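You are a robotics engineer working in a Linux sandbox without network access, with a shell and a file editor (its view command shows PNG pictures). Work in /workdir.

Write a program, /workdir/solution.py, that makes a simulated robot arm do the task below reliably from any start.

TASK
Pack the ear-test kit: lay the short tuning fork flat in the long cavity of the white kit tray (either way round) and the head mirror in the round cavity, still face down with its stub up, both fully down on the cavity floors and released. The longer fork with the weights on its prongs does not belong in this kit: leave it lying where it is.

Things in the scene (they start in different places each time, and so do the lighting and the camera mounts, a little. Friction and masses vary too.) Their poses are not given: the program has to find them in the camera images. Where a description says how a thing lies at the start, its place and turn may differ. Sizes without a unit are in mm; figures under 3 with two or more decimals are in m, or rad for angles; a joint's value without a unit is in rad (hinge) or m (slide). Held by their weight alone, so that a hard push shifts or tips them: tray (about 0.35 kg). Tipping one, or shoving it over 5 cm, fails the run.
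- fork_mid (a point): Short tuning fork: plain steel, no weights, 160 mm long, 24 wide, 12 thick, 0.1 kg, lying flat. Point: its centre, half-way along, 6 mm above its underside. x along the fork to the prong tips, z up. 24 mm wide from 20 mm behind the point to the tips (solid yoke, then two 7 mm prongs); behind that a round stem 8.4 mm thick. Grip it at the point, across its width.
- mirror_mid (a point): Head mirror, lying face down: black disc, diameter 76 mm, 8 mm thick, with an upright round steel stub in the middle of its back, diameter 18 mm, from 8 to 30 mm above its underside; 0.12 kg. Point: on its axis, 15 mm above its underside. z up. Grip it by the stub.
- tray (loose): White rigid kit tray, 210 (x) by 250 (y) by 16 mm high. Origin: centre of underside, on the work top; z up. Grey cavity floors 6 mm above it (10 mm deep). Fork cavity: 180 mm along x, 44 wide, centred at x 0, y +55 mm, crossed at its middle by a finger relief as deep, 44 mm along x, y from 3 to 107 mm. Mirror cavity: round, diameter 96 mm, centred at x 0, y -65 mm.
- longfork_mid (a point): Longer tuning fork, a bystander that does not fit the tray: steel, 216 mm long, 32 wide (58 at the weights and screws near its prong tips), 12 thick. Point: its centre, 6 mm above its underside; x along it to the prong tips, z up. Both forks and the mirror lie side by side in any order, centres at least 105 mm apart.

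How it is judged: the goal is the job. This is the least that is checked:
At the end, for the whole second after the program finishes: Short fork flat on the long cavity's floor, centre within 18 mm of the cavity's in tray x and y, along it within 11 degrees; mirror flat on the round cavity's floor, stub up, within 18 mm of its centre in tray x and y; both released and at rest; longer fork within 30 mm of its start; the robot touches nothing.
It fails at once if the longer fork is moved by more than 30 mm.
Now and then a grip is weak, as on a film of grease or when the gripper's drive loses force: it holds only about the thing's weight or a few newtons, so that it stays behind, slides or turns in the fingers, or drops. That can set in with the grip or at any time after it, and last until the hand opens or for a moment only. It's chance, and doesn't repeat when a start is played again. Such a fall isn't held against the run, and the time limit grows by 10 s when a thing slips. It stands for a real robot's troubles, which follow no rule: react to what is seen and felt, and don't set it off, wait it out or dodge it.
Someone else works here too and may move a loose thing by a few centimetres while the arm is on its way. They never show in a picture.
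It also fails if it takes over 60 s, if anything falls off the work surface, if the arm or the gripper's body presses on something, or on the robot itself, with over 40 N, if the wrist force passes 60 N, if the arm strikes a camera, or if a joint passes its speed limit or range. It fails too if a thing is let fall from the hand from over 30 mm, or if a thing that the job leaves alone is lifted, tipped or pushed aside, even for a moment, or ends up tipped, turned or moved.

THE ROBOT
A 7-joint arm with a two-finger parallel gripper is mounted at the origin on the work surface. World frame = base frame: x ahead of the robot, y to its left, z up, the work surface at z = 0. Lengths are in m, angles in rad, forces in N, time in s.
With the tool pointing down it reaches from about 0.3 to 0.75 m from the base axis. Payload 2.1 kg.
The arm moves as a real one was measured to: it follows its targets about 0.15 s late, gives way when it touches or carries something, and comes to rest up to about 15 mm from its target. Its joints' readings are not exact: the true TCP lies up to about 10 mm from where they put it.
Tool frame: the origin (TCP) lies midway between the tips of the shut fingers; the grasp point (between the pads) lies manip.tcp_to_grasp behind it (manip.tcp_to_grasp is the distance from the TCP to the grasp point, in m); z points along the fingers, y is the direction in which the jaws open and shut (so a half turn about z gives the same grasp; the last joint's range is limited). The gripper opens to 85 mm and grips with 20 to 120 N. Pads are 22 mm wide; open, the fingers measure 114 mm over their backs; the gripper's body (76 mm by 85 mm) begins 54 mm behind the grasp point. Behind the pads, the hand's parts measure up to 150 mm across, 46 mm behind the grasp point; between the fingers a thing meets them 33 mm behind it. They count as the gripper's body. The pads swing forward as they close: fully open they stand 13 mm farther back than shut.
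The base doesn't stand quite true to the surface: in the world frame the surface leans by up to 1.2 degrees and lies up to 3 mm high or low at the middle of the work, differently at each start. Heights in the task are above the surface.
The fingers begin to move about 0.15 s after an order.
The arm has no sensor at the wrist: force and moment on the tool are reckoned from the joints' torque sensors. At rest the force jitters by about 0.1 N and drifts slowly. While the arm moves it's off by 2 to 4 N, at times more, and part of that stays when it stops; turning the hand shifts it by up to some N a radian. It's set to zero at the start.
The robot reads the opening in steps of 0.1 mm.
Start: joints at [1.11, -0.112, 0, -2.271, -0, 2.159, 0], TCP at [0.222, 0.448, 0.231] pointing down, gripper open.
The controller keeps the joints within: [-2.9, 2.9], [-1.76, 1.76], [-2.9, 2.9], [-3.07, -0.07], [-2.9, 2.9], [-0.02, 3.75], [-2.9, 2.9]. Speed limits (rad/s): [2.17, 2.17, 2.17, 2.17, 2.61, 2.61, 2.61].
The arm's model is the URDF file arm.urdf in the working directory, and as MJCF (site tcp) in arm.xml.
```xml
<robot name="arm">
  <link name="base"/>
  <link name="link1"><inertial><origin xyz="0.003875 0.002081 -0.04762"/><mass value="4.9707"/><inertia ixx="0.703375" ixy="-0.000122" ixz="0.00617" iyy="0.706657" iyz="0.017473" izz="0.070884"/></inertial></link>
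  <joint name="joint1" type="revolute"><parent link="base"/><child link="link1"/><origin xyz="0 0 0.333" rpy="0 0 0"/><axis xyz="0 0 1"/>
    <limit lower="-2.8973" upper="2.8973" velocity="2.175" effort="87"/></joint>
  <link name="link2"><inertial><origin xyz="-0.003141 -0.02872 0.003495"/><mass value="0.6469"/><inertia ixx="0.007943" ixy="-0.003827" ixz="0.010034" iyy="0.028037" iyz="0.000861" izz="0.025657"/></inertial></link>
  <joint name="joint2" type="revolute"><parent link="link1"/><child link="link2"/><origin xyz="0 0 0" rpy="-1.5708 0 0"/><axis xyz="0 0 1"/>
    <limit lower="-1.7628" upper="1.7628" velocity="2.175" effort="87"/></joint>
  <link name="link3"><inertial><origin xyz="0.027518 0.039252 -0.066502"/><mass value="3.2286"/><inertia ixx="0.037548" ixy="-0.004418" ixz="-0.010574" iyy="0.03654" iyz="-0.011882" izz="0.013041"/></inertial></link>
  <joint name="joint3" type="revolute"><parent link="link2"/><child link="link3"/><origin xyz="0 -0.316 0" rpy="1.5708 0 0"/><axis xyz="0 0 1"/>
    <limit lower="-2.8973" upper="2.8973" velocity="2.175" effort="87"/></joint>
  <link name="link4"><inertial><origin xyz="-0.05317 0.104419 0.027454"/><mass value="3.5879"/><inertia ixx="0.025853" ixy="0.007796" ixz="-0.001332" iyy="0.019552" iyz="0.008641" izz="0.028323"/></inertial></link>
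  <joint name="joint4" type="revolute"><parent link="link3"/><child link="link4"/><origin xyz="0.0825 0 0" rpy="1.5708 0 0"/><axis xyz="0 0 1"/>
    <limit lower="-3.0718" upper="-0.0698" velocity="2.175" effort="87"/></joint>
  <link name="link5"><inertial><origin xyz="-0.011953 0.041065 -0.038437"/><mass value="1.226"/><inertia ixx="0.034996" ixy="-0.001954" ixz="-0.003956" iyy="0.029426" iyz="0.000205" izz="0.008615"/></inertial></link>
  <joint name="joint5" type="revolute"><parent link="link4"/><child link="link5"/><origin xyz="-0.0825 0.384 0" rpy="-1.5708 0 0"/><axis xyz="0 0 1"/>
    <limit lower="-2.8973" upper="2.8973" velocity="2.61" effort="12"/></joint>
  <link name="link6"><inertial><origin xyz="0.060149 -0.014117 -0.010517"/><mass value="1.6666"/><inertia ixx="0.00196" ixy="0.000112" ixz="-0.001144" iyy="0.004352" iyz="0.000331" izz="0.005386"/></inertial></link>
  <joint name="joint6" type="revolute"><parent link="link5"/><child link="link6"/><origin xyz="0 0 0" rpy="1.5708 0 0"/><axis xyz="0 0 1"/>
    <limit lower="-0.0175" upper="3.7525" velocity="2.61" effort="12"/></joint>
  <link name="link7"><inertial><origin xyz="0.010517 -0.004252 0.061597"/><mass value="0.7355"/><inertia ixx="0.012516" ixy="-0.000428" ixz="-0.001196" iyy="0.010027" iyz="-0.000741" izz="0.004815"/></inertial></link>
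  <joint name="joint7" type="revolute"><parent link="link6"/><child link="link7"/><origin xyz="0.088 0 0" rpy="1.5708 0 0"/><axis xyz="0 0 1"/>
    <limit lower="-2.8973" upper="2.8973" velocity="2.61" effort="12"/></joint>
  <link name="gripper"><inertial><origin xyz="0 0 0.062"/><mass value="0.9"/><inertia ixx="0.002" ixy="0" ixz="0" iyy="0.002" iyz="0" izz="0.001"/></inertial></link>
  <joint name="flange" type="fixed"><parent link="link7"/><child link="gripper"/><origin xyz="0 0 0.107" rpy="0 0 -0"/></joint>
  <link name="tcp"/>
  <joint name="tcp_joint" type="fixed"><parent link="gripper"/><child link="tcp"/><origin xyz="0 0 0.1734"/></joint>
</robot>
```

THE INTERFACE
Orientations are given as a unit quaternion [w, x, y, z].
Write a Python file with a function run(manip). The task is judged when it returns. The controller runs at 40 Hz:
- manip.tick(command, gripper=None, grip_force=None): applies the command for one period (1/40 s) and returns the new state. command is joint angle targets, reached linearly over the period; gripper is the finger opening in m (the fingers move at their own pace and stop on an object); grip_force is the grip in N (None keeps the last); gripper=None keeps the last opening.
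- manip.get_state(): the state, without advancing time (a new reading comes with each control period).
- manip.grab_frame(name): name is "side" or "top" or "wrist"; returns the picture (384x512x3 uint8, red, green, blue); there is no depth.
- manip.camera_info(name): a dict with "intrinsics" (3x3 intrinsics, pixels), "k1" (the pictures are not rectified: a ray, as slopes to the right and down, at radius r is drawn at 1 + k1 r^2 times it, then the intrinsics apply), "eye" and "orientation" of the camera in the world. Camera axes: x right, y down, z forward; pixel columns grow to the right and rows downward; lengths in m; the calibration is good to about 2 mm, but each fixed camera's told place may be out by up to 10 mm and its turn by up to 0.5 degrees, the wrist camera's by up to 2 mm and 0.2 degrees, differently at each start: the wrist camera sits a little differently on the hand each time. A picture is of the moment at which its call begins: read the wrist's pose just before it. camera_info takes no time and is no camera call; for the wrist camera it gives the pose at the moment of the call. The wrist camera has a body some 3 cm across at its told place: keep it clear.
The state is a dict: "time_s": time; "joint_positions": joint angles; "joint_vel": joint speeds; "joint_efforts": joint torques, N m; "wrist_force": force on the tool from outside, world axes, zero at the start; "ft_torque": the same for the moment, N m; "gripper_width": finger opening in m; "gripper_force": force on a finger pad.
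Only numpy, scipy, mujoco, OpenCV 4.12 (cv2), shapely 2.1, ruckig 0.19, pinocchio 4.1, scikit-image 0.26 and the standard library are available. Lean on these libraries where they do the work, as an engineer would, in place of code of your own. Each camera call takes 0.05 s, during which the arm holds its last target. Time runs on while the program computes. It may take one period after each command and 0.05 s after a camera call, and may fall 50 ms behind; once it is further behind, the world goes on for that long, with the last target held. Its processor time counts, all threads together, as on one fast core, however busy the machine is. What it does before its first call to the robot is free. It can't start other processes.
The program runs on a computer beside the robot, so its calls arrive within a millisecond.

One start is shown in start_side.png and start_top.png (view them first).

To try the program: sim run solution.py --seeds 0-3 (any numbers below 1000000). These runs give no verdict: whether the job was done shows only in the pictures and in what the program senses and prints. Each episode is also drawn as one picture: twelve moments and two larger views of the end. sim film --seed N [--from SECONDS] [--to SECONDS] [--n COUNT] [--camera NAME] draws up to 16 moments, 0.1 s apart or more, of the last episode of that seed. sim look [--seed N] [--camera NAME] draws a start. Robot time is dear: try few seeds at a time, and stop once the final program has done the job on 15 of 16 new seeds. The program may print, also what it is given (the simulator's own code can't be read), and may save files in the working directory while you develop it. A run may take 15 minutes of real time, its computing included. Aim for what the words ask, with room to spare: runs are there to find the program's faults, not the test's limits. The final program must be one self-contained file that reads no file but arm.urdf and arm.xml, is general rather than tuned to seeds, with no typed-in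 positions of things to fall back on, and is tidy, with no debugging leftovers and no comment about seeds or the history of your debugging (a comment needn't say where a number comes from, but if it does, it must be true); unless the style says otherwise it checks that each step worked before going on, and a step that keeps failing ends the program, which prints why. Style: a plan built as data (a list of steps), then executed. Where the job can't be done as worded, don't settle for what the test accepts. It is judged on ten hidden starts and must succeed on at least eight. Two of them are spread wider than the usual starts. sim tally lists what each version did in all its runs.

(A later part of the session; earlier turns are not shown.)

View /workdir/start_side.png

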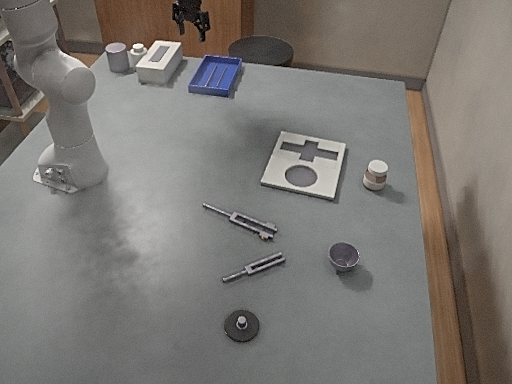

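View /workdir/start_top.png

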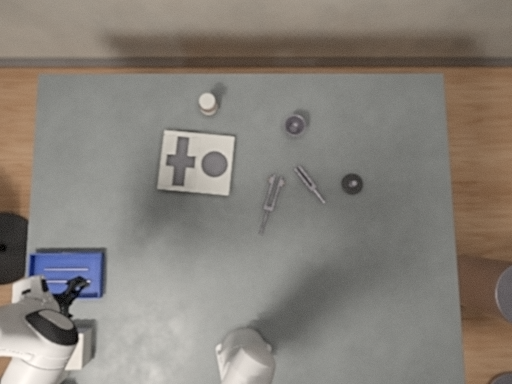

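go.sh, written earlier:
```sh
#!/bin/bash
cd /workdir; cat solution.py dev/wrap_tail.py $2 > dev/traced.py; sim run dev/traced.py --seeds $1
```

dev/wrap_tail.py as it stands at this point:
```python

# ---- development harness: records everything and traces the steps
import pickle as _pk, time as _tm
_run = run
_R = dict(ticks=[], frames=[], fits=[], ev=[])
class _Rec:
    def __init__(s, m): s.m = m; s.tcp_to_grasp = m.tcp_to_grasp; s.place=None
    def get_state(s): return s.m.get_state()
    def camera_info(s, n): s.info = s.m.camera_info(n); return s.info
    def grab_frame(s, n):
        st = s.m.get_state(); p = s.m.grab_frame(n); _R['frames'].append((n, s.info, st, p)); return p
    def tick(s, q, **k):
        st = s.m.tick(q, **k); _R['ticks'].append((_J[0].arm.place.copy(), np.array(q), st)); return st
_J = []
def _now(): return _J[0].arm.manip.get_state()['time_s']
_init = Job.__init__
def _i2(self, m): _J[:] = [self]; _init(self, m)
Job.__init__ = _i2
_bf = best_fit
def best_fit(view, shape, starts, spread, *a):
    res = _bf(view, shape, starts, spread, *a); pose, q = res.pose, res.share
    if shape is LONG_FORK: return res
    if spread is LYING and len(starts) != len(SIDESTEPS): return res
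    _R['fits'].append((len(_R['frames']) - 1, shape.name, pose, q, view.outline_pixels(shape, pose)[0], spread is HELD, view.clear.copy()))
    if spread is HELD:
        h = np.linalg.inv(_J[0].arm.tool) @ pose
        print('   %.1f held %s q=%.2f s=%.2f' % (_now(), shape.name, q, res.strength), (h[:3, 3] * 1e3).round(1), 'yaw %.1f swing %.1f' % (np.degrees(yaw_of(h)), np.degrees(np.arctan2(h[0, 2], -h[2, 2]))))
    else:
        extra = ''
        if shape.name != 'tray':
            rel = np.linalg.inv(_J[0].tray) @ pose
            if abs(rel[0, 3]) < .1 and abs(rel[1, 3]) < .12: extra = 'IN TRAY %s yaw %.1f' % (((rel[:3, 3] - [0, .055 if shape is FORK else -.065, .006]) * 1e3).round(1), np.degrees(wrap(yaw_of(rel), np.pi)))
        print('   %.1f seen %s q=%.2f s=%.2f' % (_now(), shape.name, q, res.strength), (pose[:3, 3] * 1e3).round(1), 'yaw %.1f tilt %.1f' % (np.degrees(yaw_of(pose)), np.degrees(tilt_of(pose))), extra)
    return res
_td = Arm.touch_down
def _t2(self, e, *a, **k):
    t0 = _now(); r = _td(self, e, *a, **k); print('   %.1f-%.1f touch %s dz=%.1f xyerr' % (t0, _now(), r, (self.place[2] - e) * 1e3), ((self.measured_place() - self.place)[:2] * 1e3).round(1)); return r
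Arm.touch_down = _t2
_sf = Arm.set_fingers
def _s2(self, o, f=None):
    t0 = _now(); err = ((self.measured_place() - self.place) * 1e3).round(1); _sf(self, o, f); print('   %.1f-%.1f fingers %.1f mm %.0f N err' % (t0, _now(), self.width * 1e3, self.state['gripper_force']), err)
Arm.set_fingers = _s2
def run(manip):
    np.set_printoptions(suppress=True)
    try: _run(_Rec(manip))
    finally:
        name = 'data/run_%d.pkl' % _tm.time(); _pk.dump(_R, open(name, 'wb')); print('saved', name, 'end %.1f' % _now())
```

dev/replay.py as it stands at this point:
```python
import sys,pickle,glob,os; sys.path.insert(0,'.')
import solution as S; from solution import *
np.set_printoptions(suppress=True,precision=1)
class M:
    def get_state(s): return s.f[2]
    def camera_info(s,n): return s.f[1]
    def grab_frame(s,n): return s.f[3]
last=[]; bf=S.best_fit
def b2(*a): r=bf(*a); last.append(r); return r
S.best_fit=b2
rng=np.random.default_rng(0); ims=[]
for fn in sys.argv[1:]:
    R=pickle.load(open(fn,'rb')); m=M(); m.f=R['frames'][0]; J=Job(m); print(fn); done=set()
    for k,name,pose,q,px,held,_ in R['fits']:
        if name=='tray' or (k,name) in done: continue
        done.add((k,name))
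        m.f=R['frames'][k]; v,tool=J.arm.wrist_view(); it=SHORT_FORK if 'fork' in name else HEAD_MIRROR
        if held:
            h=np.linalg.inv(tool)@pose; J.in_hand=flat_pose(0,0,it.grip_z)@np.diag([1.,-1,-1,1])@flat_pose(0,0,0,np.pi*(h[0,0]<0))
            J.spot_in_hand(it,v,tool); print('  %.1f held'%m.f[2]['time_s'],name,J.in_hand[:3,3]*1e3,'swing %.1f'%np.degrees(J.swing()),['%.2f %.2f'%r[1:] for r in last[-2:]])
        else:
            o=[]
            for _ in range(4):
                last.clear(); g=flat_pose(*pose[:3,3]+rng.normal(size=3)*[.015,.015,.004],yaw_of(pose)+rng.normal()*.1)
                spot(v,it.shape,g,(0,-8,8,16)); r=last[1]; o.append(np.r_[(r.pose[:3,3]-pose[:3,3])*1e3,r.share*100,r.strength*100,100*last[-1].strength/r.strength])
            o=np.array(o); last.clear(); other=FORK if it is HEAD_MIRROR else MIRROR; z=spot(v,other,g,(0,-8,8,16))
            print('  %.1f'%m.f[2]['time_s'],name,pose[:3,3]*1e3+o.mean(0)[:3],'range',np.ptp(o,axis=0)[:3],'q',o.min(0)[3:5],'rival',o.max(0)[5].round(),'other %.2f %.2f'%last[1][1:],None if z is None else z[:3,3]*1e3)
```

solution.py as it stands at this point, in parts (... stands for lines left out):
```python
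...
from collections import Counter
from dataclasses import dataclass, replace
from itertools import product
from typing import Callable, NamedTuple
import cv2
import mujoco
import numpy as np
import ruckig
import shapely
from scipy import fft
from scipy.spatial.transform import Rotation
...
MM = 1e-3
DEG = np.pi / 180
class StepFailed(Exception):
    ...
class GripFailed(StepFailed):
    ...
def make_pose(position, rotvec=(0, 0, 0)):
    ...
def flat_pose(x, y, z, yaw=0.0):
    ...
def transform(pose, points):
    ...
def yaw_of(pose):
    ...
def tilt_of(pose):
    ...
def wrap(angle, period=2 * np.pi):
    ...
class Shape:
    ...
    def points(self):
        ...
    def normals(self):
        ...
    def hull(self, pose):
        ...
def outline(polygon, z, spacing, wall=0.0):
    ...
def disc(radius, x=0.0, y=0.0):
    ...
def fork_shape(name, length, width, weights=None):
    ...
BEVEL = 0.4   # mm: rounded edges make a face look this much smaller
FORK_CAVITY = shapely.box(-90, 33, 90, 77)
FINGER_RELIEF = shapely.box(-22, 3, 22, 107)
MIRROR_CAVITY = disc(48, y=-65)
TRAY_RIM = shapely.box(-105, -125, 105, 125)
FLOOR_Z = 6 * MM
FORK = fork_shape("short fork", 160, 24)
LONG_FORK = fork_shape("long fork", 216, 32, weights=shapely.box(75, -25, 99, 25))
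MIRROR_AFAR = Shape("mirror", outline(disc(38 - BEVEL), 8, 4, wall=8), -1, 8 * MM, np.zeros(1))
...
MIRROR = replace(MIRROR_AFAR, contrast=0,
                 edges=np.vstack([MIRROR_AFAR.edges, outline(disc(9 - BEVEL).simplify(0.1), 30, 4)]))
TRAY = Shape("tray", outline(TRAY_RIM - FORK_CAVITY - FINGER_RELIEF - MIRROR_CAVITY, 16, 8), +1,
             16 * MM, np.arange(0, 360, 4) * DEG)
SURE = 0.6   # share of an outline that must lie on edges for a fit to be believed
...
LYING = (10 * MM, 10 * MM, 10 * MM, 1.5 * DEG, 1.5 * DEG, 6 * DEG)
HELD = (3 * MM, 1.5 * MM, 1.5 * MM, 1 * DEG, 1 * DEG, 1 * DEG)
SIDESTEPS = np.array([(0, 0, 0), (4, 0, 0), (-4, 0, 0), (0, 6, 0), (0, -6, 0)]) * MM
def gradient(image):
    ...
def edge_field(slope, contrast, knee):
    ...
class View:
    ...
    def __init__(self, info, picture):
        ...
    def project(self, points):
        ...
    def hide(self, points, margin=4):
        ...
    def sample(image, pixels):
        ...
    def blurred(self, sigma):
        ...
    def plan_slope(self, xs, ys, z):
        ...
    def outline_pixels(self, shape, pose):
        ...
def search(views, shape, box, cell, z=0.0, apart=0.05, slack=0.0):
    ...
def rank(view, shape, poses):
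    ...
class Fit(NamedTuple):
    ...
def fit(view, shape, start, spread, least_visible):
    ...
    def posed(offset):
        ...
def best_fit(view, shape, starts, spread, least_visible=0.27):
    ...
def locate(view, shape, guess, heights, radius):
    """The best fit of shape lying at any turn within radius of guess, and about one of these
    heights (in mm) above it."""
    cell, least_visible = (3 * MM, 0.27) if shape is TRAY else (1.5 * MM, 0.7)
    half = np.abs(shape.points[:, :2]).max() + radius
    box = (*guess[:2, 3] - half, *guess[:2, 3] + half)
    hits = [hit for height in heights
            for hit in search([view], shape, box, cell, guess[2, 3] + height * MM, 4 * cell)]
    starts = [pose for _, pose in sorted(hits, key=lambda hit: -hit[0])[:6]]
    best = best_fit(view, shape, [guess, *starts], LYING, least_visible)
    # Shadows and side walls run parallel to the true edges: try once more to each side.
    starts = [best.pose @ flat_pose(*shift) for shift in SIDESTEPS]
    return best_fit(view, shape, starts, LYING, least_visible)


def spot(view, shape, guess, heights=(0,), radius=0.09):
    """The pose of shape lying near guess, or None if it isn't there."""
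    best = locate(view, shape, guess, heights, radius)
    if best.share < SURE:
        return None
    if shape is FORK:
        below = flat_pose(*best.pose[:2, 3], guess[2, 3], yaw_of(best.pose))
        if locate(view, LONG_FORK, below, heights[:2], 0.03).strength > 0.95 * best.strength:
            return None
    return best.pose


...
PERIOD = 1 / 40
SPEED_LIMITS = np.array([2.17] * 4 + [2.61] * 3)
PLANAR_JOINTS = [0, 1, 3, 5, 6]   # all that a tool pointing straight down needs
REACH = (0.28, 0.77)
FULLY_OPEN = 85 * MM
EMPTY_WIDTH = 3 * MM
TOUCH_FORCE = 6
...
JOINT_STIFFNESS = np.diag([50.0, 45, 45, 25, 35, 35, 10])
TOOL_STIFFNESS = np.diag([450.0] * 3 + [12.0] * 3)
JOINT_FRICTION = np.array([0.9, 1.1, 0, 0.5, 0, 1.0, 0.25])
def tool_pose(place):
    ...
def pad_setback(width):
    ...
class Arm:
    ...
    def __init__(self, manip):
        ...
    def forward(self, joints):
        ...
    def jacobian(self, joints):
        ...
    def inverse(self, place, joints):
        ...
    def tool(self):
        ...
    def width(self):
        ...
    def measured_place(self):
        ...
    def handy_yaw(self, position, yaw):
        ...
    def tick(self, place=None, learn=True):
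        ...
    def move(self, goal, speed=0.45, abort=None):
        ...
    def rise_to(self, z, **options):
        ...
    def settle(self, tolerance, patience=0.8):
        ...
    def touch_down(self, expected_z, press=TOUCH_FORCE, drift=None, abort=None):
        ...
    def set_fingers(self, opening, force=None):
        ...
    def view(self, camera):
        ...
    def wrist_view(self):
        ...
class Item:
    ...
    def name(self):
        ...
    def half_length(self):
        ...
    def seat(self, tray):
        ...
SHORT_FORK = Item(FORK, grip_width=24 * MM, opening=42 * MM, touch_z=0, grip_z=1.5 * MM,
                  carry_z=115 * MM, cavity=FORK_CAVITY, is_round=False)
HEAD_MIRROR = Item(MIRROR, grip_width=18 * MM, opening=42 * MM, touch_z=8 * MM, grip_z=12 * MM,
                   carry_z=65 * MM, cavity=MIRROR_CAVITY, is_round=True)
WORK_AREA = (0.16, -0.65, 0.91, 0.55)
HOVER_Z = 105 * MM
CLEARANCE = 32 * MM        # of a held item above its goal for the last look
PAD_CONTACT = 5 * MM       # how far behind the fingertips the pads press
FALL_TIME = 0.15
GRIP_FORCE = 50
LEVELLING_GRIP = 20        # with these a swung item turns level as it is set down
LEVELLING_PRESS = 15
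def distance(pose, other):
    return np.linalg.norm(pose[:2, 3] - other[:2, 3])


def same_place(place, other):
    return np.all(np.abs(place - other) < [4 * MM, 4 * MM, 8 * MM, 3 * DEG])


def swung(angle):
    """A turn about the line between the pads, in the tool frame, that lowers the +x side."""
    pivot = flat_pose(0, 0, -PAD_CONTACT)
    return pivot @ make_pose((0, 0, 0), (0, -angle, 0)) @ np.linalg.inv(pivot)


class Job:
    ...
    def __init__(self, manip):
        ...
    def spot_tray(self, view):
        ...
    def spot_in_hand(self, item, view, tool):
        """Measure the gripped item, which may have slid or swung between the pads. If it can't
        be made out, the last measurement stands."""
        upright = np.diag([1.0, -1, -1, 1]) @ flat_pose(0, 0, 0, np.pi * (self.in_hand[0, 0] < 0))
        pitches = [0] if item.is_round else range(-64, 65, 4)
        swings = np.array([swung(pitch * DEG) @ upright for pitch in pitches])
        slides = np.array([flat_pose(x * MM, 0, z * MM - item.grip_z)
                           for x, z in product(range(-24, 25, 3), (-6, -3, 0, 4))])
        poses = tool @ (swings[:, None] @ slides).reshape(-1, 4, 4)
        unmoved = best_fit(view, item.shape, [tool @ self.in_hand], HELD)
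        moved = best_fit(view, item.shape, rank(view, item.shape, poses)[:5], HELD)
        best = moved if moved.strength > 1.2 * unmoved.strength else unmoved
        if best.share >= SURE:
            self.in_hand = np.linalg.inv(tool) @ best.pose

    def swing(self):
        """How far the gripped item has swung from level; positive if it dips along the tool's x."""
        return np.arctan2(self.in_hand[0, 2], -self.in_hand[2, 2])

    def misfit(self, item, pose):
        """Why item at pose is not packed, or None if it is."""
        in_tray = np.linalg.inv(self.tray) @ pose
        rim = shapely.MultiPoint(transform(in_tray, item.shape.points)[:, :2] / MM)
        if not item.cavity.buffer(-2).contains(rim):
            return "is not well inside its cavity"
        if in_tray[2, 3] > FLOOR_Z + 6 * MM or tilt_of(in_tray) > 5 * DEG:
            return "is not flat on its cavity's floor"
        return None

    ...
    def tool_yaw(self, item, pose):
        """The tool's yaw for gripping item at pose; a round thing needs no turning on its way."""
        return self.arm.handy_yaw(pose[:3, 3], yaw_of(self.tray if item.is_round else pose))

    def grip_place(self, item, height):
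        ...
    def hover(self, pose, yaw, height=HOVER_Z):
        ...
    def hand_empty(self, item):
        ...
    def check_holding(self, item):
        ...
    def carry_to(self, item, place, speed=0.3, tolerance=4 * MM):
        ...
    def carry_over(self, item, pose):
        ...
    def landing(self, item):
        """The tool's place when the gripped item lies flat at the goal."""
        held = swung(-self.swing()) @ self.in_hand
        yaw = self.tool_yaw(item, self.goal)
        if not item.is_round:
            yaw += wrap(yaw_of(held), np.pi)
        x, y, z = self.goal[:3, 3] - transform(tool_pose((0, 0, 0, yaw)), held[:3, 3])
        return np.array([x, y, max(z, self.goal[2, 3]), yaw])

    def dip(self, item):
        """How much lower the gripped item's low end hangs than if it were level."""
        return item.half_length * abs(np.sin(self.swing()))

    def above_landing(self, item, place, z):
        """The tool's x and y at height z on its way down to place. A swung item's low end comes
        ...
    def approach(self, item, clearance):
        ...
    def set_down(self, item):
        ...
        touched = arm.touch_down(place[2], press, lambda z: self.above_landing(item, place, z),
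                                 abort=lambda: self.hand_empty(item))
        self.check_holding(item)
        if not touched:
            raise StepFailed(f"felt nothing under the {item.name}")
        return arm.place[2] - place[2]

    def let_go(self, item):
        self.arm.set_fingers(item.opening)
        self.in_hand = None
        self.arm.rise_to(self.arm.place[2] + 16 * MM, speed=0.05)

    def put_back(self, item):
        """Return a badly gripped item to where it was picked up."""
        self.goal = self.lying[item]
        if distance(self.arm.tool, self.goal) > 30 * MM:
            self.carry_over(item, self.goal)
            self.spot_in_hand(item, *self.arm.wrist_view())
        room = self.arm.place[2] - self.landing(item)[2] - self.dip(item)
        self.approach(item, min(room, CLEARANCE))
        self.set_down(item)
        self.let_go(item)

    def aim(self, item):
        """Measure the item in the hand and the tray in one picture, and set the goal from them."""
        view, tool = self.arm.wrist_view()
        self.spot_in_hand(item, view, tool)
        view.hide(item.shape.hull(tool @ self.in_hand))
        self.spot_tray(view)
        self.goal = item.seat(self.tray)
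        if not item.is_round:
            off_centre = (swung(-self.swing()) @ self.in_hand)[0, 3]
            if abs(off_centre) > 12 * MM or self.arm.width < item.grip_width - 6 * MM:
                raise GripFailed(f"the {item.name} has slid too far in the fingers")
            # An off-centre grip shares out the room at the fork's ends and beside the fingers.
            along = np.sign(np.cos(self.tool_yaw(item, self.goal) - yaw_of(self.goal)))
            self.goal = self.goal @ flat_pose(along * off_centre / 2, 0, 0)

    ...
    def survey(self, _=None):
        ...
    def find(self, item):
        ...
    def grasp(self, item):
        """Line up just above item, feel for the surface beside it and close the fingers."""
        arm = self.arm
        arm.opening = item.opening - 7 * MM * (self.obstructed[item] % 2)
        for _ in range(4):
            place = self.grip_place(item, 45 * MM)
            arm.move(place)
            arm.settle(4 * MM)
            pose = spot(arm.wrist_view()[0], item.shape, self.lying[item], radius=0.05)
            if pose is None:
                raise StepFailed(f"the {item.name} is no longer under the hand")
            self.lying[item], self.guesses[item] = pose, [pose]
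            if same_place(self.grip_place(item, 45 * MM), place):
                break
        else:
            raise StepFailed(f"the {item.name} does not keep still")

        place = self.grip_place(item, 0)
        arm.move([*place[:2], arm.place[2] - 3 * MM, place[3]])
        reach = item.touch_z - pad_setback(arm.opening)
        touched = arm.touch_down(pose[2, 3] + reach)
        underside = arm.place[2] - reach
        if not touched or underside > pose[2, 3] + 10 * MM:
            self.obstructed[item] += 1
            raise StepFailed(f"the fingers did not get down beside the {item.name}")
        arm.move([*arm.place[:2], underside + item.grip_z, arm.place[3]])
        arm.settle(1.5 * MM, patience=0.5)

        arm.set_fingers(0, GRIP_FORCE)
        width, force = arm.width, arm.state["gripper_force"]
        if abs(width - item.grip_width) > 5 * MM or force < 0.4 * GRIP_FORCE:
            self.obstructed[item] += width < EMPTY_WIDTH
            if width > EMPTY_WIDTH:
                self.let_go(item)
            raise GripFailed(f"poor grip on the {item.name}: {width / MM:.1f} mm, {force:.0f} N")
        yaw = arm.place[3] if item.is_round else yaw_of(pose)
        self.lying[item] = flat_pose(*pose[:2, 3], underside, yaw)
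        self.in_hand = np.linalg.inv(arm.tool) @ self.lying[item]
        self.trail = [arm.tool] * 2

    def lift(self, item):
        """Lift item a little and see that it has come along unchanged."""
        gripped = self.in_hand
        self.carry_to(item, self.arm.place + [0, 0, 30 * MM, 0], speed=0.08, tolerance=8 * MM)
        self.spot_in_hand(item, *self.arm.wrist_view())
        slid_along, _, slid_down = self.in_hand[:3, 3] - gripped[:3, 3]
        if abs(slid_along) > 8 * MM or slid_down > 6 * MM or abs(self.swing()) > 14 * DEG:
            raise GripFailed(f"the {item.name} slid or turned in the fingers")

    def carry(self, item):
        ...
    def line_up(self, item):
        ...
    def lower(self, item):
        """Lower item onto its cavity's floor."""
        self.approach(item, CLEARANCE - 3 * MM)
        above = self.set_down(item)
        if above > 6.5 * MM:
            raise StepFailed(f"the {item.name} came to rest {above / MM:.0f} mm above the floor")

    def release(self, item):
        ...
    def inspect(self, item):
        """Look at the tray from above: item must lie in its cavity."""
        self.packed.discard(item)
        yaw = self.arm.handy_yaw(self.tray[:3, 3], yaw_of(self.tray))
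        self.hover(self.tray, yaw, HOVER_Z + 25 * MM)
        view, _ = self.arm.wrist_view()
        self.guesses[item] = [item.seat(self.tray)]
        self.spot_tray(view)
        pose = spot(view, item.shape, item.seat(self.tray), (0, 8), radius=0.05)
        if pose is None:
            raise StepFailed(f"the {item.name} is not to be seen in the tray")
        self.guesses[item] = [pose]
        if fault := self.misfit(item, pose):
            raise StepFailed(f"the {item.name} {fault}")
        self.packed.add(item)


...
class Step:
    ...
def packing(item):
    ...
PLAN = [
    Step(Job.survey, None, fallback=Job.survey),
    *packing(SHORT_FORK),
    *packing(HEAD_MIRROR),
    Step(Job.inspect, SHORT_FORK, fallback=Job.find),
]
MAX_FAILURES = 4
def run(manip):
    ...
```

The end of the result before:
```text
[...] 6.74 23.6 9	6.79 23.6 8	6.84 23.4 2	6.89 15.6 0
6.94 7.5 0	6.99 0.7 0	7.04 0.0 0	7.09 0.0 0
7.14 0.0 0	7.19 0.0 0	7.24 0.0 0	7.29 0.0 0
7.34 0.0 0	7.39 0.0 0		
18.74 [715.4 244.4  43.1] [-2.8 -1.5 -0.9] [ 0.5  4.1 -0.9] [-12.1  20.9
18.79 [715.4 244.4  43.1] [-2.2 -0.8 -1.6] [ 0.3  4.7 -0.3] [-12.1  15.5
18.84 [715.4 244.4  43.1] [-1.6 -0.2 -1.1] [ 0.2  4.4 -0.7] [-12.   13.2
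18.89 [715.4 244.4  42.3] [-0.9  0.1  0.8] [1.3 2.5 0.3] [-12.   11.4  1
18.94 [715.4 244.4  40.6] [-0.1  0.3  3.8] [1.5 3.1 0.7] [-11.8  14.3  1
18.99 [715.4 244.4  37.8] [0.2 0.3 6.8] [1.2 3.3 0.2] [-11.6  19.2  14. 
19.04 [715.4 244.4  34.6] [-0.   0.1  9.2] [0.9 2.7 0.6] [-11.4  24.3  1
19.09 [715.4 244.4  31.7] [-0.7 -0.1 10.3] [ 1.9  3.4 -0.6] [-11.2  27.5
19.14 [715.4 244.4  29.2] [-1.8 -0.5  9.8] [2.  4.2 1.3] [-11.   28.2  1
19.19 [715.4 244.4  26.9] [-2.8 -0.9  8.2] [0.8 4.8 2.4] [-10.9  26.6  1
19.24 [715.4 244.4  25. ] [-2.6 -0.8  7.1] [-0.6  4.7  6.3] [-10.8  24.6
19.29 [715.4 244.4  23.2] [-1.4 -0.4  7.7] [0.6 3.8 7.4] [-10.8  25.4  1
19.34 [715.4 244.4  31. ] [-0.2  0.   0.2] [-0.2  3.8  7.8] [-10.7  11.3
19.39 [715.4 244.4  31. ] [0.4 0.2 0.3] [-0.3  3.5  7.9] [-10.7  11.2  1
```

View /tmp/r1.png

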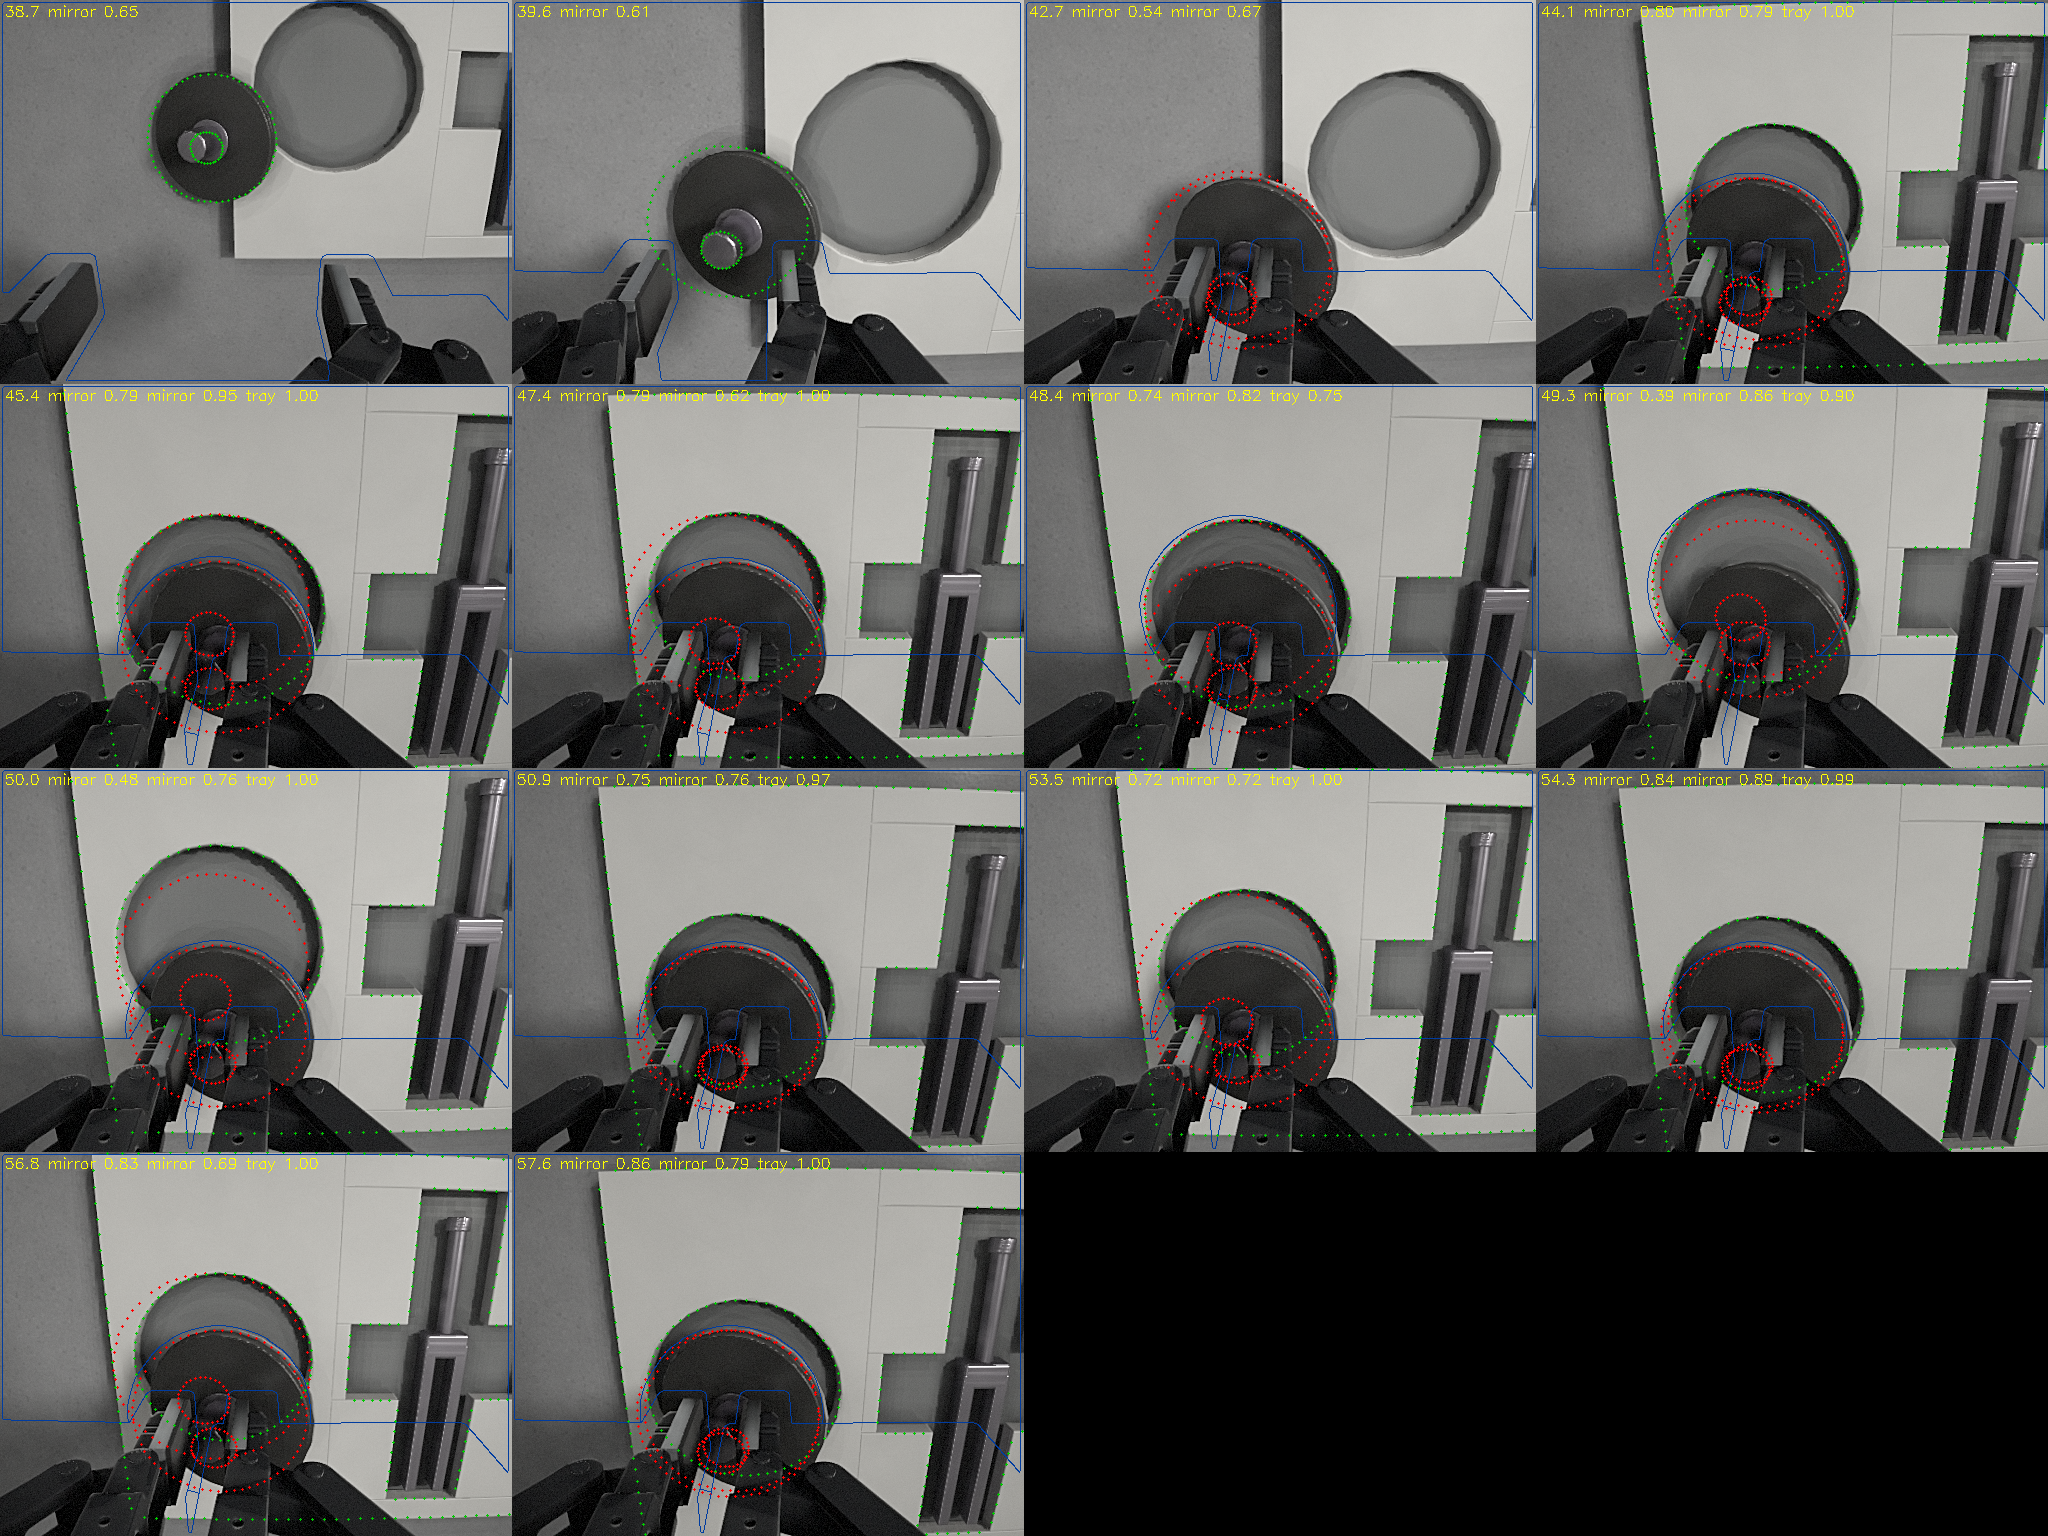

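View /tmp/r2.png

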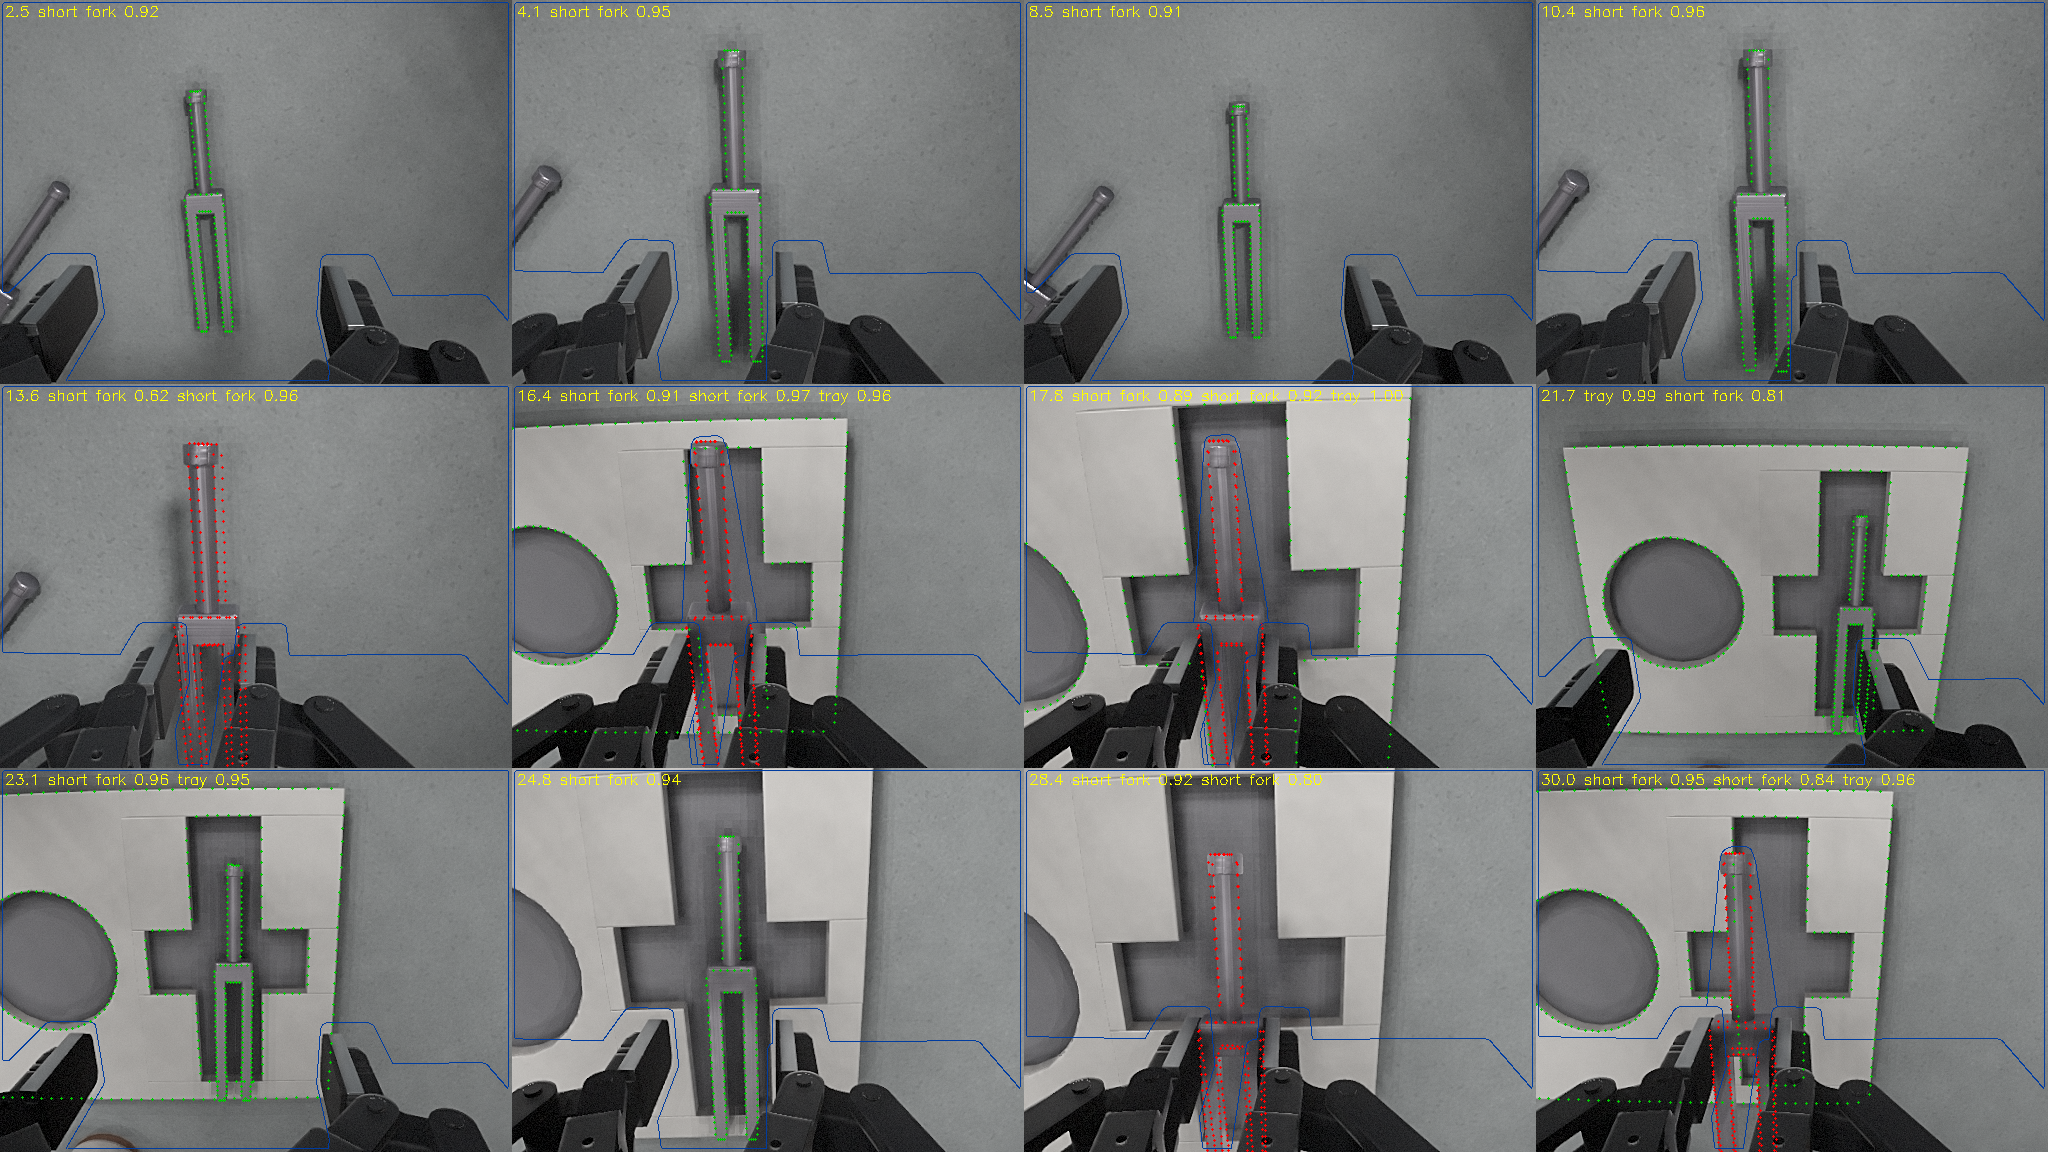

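```bash
cd /workdir; python - <<'E'
s=open('solution.py').read()
def rep(a,b):
    global s
    assert s.count(a)==1,(s.count(a),a)
    s=s.replace(a,b)
rep('''    return best_fit(view, shape, starts, LYING, least_visible)

''','''    return best_fit(view, shape, starts, LYING, least_visible)


def locate_leaning(view, shape, flat):
    """The best fit of shape near the pose flat if it leans on an edge of the tray."""
    leans = np.array([make_pose((0, 0, 0), lean * DEG * np.array([np.cos(way), np.sin(way), 0]))
                      for lean, way in product((10, 18), np.arange(0, 360, 30) * DEG)])
    shifts = np.array([flat_pose(*(flat[:3, 3] + np.array(shift) * MM))
                       for shift in product(range(-9, 10, 3), range(-9, 10, 3), (-4, 4))])
    poses = (shifts[:, None] @ leans).reshape(-1, 4, 4)
    return best_fit(view, shape, rank(view, shape, poses)[:6], LYING, least_visible=0.7)

''')
rep('''    if best.share < SURE:
        return None
    if shape is FORK:''','''    if shape is MIRROR and best.share < 0.85:
        leaning = locate_leaning(view, shape, best.pose)
        if leaning.strength > 1.15 * best.strength:
            best = leaning
    if best.share < SURE:
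        return None
    if shape is FORK:''')
a=s.index("        upright = np.diag([1.0, -1, -1, 1]) @ flat_pose(0, 0, 0, np.pi"); b=s.index("        poses = tool @ (swings")
s=s[:a]+'''        # The mirror hangs below the pads, so it doesn't swing, and its stub can't slide far.
        angles = [swing_of(self.in_hand)] if item.is_round else np.arange(-64, 65, 4) * DEG
        along = range(-6, 7, 3) if item.is_round else range(-24, 25, 3)
        swings = np.array([swung(angle) @ squared(self.in_hand) for angle in angles])
        slides = np.array([flat_pose(x * MM, 0, z * MM - item.grip_z)
                           for x, z in product(along, (-8, -4, 0, 4))])
'''+s[b:]
rep('''    def swing(self):
        """How far the gripped item has swung from level; positive if it dips along the tool's x."""
        return np.arctan2(self.in_hand[0, 2], -self.in_hand[2, 2])

''','')
rep('''def swung(angle):''','''def swing_of(in_hand):
    """How far a thing at this pose in the tool frame is from level; positive if it dips to +x."""
    return np.arctan2(in_hand[0, 2], -in_hand[2, 2])


def squared(in_hand):
    """A level pose at the TCP along the tool's x, the same way round as in_hand."""
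    return tool_pose((0, 0, 0, 0 if in_hand[0, 0] > 0 else np.pi))


def levelled(in_hand):
    return swung(-swing_of(in_hand)) @ in_hand


def swung(angle):''')
rep('FLOOR_Z + 6 * MM or','FLOOR_Z + 8 * MM or')
rep('''        """The tool's yaw for gripping item at pose; a round thing needs no turning on its way."""
        return self.arm.handy_yaw(pose[:3, 3], yaw_of(self.tray if item.is_round else pose))
''','''        """The tool's yaw for gripping item at pose. A round thing is gripped so that it needs no
        turning on its way or, if it leans, roughly so that it can swing level between the pads."""
        yaw = yaw_of(self.tray if item.is_round else pose)
        if item.is_round and tilt_of(pose) > 6 * DEG:
            yaw = np.arctan2(pose[1, 2], pose[0, 2])
            if abs(wrap(yaw - self.arm.place[3], np.pi)) < 20 * DEG:
                return self.arm.place[3]
        return self.arm.handy_yaw(pose[:3, 3], yaw)
''')
rep("held = swung(-self.swing()) @ self.in_hand","held = levelled(self.in_hand)")
a=s.index("    def dip(self, item)"); b=s.index("    def let_go(self")
s=s[:a]+'''    def way_down(self, item):
        """The last part of the tool's way down, as rows (x, y, z) from the landing place up.

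        A swung item's low end comes down where it belongs, and the tool then follows an arc about
        that end, which turns the item level. For a level item the arc shrinks to a point."""
        place, swing = self.landing(item), swing_of(self.in_hand)
        end = levelled(self.in_hand)[:3, 3] + [np.sign(swing) * item.half_length, 0, 0]
        ends = np.array([transform(swung(angle), end) for angle in np.linspace(0, swing, 9)])
        return transform(tool_pose(place), end - ends)

    def approach(self, item, clearance):
        self.carry_to(item, [*self.way_down(item)[-1] + [0, 0, clearance], self.landing(item)[3]])

    def set_down(self, item):
        """Lower the gripped item until it rests. Returns how far above the goal that was."""
        arm, press, (xs, ys, zs) = self.arm, TOUCH_FORCE, self.way_down(item).T
        if abs(swing_of(self.in_hand)) > 8 * DEG:
            arm.grip_force, press = LEVELLING_GRIP, LEVELLING_PRESS
        touched = arm.touch_down(zs[0], press, lambda z: (np.interp(z, zs, xs), np.interp(z, zs, ys)),
                                 abort=lambda: self.hand_empty(item))
        self.check_holding(item)
        if not touched:
            raise StepFailed(f"felt nothing under the {item.name}")
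        return arm.place[2] - zs[0]

'''+s[b:]
rep("room = self.arm.place[2] - self.landing(item)[2] - self.dip(item)","room = self.arm.place[2] - self.way_down(item)[-1, 2]")
rep("(swung(-self.swing()) @ self.in_hand)[0, 3]","levelled(self.in_hand)[0, 3]")
rep('''        yaw = arm.place[3] if item.is_round else yaw_of(pose)
        self.lying[item] = flat_pose(*pose[:2, 3], underside, yaw)
        self.in_hand = np.linalg.inv(arm.tool) @ self.lying[item]
''','''        # Closing has centred the item between the pads and squared it to them.
        seen = np.linalg.inv(arm.tool) @ pose
        self.in_hand = make_pose((seen[0, 3], 0, arm.tool[2, 3] - underside),
                                 (0, -swing_of(seen), 0)) @ squared(seen)
        self.lying[item] = flat_pose(*pose[:2, 3], underside, yaw_of(pose))
''')
rep('''        if abs(slid_along) > 8 * MM or slid_down > 6 * MM or abs(self.swing()) > 14 * DEG:''','''        turned = swing_of(self.in_hand) - swing_of(gripped)
        if abs(slid_along) > 8 * MM or slid_down > 7 * MM or abs(turned) > 14 * DEG:''')
rep('''        above = self.set_down(item)
        if above > 6.5 * MM:
            raise StepFailed(f"the {item.name} came to rest {above / MM:.0f} mm above the floor")
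''','''        aimed_at = self.landing(item)
        above = self.set_down(item)
        if above > 6.5 * MM:
            # It stands on the rim, or else askew inside the cavity, where it will settle.
            self.aim(item)
            if above > 18 * MM or not same_place(self.landing(item), aimed_at):
                raise StepFailed(f"the {item.name} stopped {above / MM:.0f} mm above the floor")
''')
rep("self.hover(self.tray, yaw, HOVER_Z + 25 * MM)","self.hover(self.tray @ flat_pose(0, 25 * MM, 0), yaw, HOVER_Z + 25 * MM)")
assert 'self.swing' not in s
open('solution.py','w').write(s)
w=open('dev/wrap_tail.py').read()
w=w.replace("if spread is LYING and len(starts) != len(SIDESTEPS): return res","if spread is LYING and len(starts) == 7: return res").replace("spread, *a):","spread, *a, **k):").replace("spread, *a);","spread, *a, **k);")
open('dev/wrap_tail.py','w').write(w)
r=open('dev/replay.py').read().replace('J.swing()','swing_of(J.in_hand)').replace('def b2(*a): r=bf(*a)','def b2(*a,**k): r=bf(*a,**k)'); open('dev/replay.py','w').write(r)
E
python - <<'E'
import os,sys,pickle,time; os.chdir('/workdir'); sys.path.insert(0,'.')
from solution import *
np.set_printoptions(suppress=True,precision=1)
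class M:
    def get_state(s): return s.f[2]
    def camera_info(s,n): return s.f[1]
    def grab_frame(s,n): return s.f[3]
for fn,ts in (('data/run_1799220528.pkl',(38.7,39.6)),('data/run_1799220482.pkl',(49.8,50.9,52.3))):
    R=pickle.load(open(fn,'rb')); m=M(); m.f=R['frames'][0]; J=Job(m)
    for k,name,pose,q,px,held,_ in R['fits']:
        if name=='mirror' and min(abs(R['frames'][k][2]['time_s']-t) for t in ts)<.25:
            m.f=R['frames'][k]; v,_=J.arm.wrist_view(); t=time.process_time(); p=spot(v,MIRROR,flat_pose(*pose[:3,3]),(0,-8,8,16))
            print(m.f[2]['time_s'],p[:3,3]*1e3,'tilt',np.degrees([tilt_of(p),np.arctan2(p[1,2],p[0,2])]),fit(v,MIRROR,p,LYING,.7)[1:],time.process_time()-t)
J.tray=flat_pose(.55,.2,0); J.goal=SHORT_FORK.seat(J.tray)
for it in (SHORT_FORK,HEAD_MIRROR):
  for a in (.5,-.3,0):
    J.in_hand=swung(a)@flat_pose(0,0,it.grip_z)@tool_pose((0,0,0,0)); w=J.way_down(it); print(it.name,a,w[0]*1e3,w[-1]*1e3, (tool_pose([*w[-1],0])@J.in_hand@[np.sign(a)*it.half_length,0,0,1])[:3]*1e3)
E
dev/go.sh 5 dev/hook_drop.py
```

```text
38.7167 [567.2  -0.1   9.4] tilt [ 19.4 -94.4] (np.float64(0.9375), np.float64(0.6327550504161871)) 0.11295026000000008
39.5667 [567.4   2.6  10. ] tilt [ 19.5 -93.4] (np.float64(0.9411764705882353), np.float64(0.6414243328730341)) 0.11143186999999988
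49.7583 [693.3 139.9  11.4] tilt [  10.5 -143.2] (np.float64(0.875), np.float64(0.5895935799744026)) 0.11275807999999987
50.8333 [689.3 142.   13.6] tilt [  10.1 -131.1] (np.float64(0.9583333333333334), np.float64(0.5821032899860822)) 0.10663562999999998
52.2083 [689.6 141.7  12.7] tilt [  10.  -141.3] (np.float64(0.9390243902439024), np.float64(0.5505901039103005)) 0.107489049
short fork 0.5 [550.  255.    7.5] [562.9 255.   44.9] [629.6 255.    6. ]
short fork -0.3 [550.  255.    7.5] [544.5 255.   30.7] [470.4 255.    6. ]
short fork 0 [550.  255.    7.5] [550.  255.    7.5] [550. 255.   6.]
mirror 0.5 [550. 255.  18.] [562.7 255.   33.9] [587.5 255.    6. ]
mirror -0.3 [550. 255.  18.] [543.3 255.   28.3] [512.5 255.    6. ]
mirror 0 [550. 255.  18.] [550. 255.  18.] [550. 255.   6.]
seed 5: ran (52.12 s, 3.77 s of it while the program computed)
  peaks (forces smoothed over 0.04 s; joint_speed as a share of its limit): {'wrist_N': 31.06, 'joint_speed': 0.65}
  printed:
       3.3 seen short fork q=0.87 s=0.54 [ 525.6 -313.4   -2.3] yaw -24.9 tilt 0.5 
       4.7 seen short fork q=0.97 s=0.54 [ 525.4 -312.6   -1.8] yaw -24.9 tilt 1.1 
       5.1-6.6 touch True dz=-0.8 xyerr [-0.2  0.6]
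       6.8-7.2 fingers 22.3 mm 52 N err [ 1.4 -0.3 -1.1 -2.5]
       8.1 held short fork q=0.94 s=0.48 [-3.1  0.3  3.5] yaw -0.1 swing 1.6
       8.2 held short fork q=0.90 s=0.46 [-3.6  0.4  4.4] yaw 0.2 swing 4.0
       11.9-12.3 fingers 40.0 mm 0 N err [ 3.3 -0.9 -1.4 15.5]
       12.8-13.4 fingers 0.0 mm 0 N err [ 3.4 -0.1  3.4  6.7]
    13.4 s: carry failed: the short fork slipped out of the fingers
       14.5 seen short fork q=0.97 s=0.58 [547.4 119.5  19.7] yaw 32.3 tilt 0.5 IN TRAY [  1.  -80.6  13.7] yaw 40.3
       15.8 seen short fork q=0.89 s=0.51 [546.1 121.6  21.1] yaw 32.3 tilt 0.3 IN TRAY [ -0.6 -78.7  15.1] yaw 40.3
       16.2-17.4 touch True dz=-0.8 xyerr [1.  0.3]
       18.0-18.4 fingers 22.5 mm 51 N err [ 1.5  0.4  0.4 -0.5]
       19.1 held short fork q=1.00 s=0.57 [-0.6  0.2  1.7] yaw -0.0 swing 0.6
       19.2 held short fork q=0.98 s=0.59 [-0.1 -0.5 -2. ] yaw -0.9 swing -3.9
       21.1 held short fork q=0.98 s=0.56 [-0.3  0.3  1.5] yaw -0.0 swing 0.6
       21.1 held short fork q=0.98 s=0.56 [-0.2  0.2  1.4] yaw -0.1 swing -0.0
       21.3 seen tray q=1.00 s=0.70 [556.3 140.6   4.8] yaw -5.1 tilt 0.7 
       22.5 held short fork q=0.91 s=0.43 [-0.3  0.5  1.3] yaw 0.3 swing 0.5
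       22.5 held short fork q=0.97 s=0.43 [-0.1  0.  -1.5] yaw -0.3 swing -4.1
       22.7 seen tray q=1.00 s=0.74 [556.  141.9   4.4] yaw -5.0 tilt 1.2 
       22.9-24.2 touch True dz=0.9 xyerr [-1.1 -0.5]
       24.2-24.6 fingers 42.0 mm 0 N err [-1.1 -0.5  0.   0.2]
       26.8 seen tray q=0.98 s=0.68 [555.7 140.6   4.9] yaw -5.2 tilt 0.8 
       27.0 seen short fork q=0.96 s=0.63 [560.7 194.2  14. ] yaw -4.8 tilt 0.9 IN TRAY [ 0.2 -1.1  2.9] yaw 0.4
       28.5 seen mirror q=0.98 s=0.63 [ 553.7 -124.8   -3.3] yaw 0.0 tilt 0.3 
       29.9 seen mirror q=0.99 s=0.64 [ 552.6 -124.    -2.2] yaw 0.0 tilt 0.3 
       30.1-31.2 touch True dz=2.3 xyerr [-2.6  0.7]
       31.8-32.3 fingers 15.9 mm 49 N err [ 1.4 -0.2  1.1  1.8]
       33.2 held mirror q=0.90 s=0.58 [ 0.4  0.3 13.2] yaw -0.0 swing 0.3
       33.2 held mirror q=0.97 s=0.60 [ 1.   0.6 15.8] yaw -0.0 swing 0.1
       35.7-36.2 fingers 40.0 mm 0 N err [ 3.9 -0.3 -3.2 -0.5]
       36.7-37.2 fingers 0.0 mm 0 N err [ 2.  -0.4  4.7 -0.5]
    37.2 s: carry failed: the mirror slipped out of the fingers
       38.1 seen mirror q=0.61 s=0.37 [568.6  -1.9   7.2] yaw 0.0 tilt 1.3 
       38.2 seen mirror q=0.94 s=0.61 [567.8  -0.3   9.4] yaw -0.4 tilt 19.4 
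       39.8 seen mirror q=0.95 s=0.65 [566.5   2.4   9.8] yaw -0.7 tilt 21.0 
       40.0-41.1 touch True dz=5.2 xyerr [0.1 0.4]
       41.7-42.2 fingers 15.8 mm 49 N err [ 1.3 -0.1  0.4 -2.3]
       42.9 held mirror q=0.81 s=0.61 [-6.7  0.4 13.7] yaw -180.0 swing 20.8
       42.9 held mirror q=0.95 s=0.68 [-6.2  0.5 15.7] yaw -180.0 swing 21.0
       44.9 held mirror q=0.74 s=0.58 [-6.   0.6 14.9] yaw -180.0 swing 20.7
       44.9 held mirror q=0.91 s=0.62 [-5.7  0.5 16.3] yaw -180.0 swing 20.7
       45.1 seen tray q=1.00 s=0.74 [552.3 140.8   3.7] yaw -5.2 tilt 0.5 
       45.7 held mirror q=0.86 s=0.60 [-5.7  0.6 15.8] yaw -180.0 swing 20.6
       45.7 held mirror q=0.84 s=0.60 [-4.8  1.  18.9] yaw 180.0 swing 20.7
       45.9 seen tray q=0.99 s=0.73 [552.2 140.9   3.7] yaw -5.1 tilt 0.6 
       46.1-47.4 touch True dz=5.8 xyerr [3.9 1.6]
       47.4-47.8 fingers 42.0 mm 0 N err [3.9 1.6 0.  2.7]
       49.9 seen tray q=0.98 s=0.69 [555.4 141.    5.1] yaw -5.2 tilt 0.7 
       49.9 seen mirror q=0.96 s=0.63 [547.1  78.5   8.6] yaw -0.0 tilt 0.7 IN TRAY [-2.6  2.  -2.3] yaw 5.2
       50.5 seen tray q=0.97 s=0.68 [555.5 140.7   5. ] yaw -5.2 tilt 0.7 
       50.6 seen short fork q=0.95 s=0.64 [560.6 194.4  11.5] yaw -4.8 tilt 0.1 IN TRAY [ 0.2 -1.   0.4] yaw 0.4
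    The short fork and the mirror were both seen lying in their cavities.
    saved data/run_1799220861.pkl end 50.8
seed 5 drawn, picture: /workdir/pics/film_28_5.png
1 run
```

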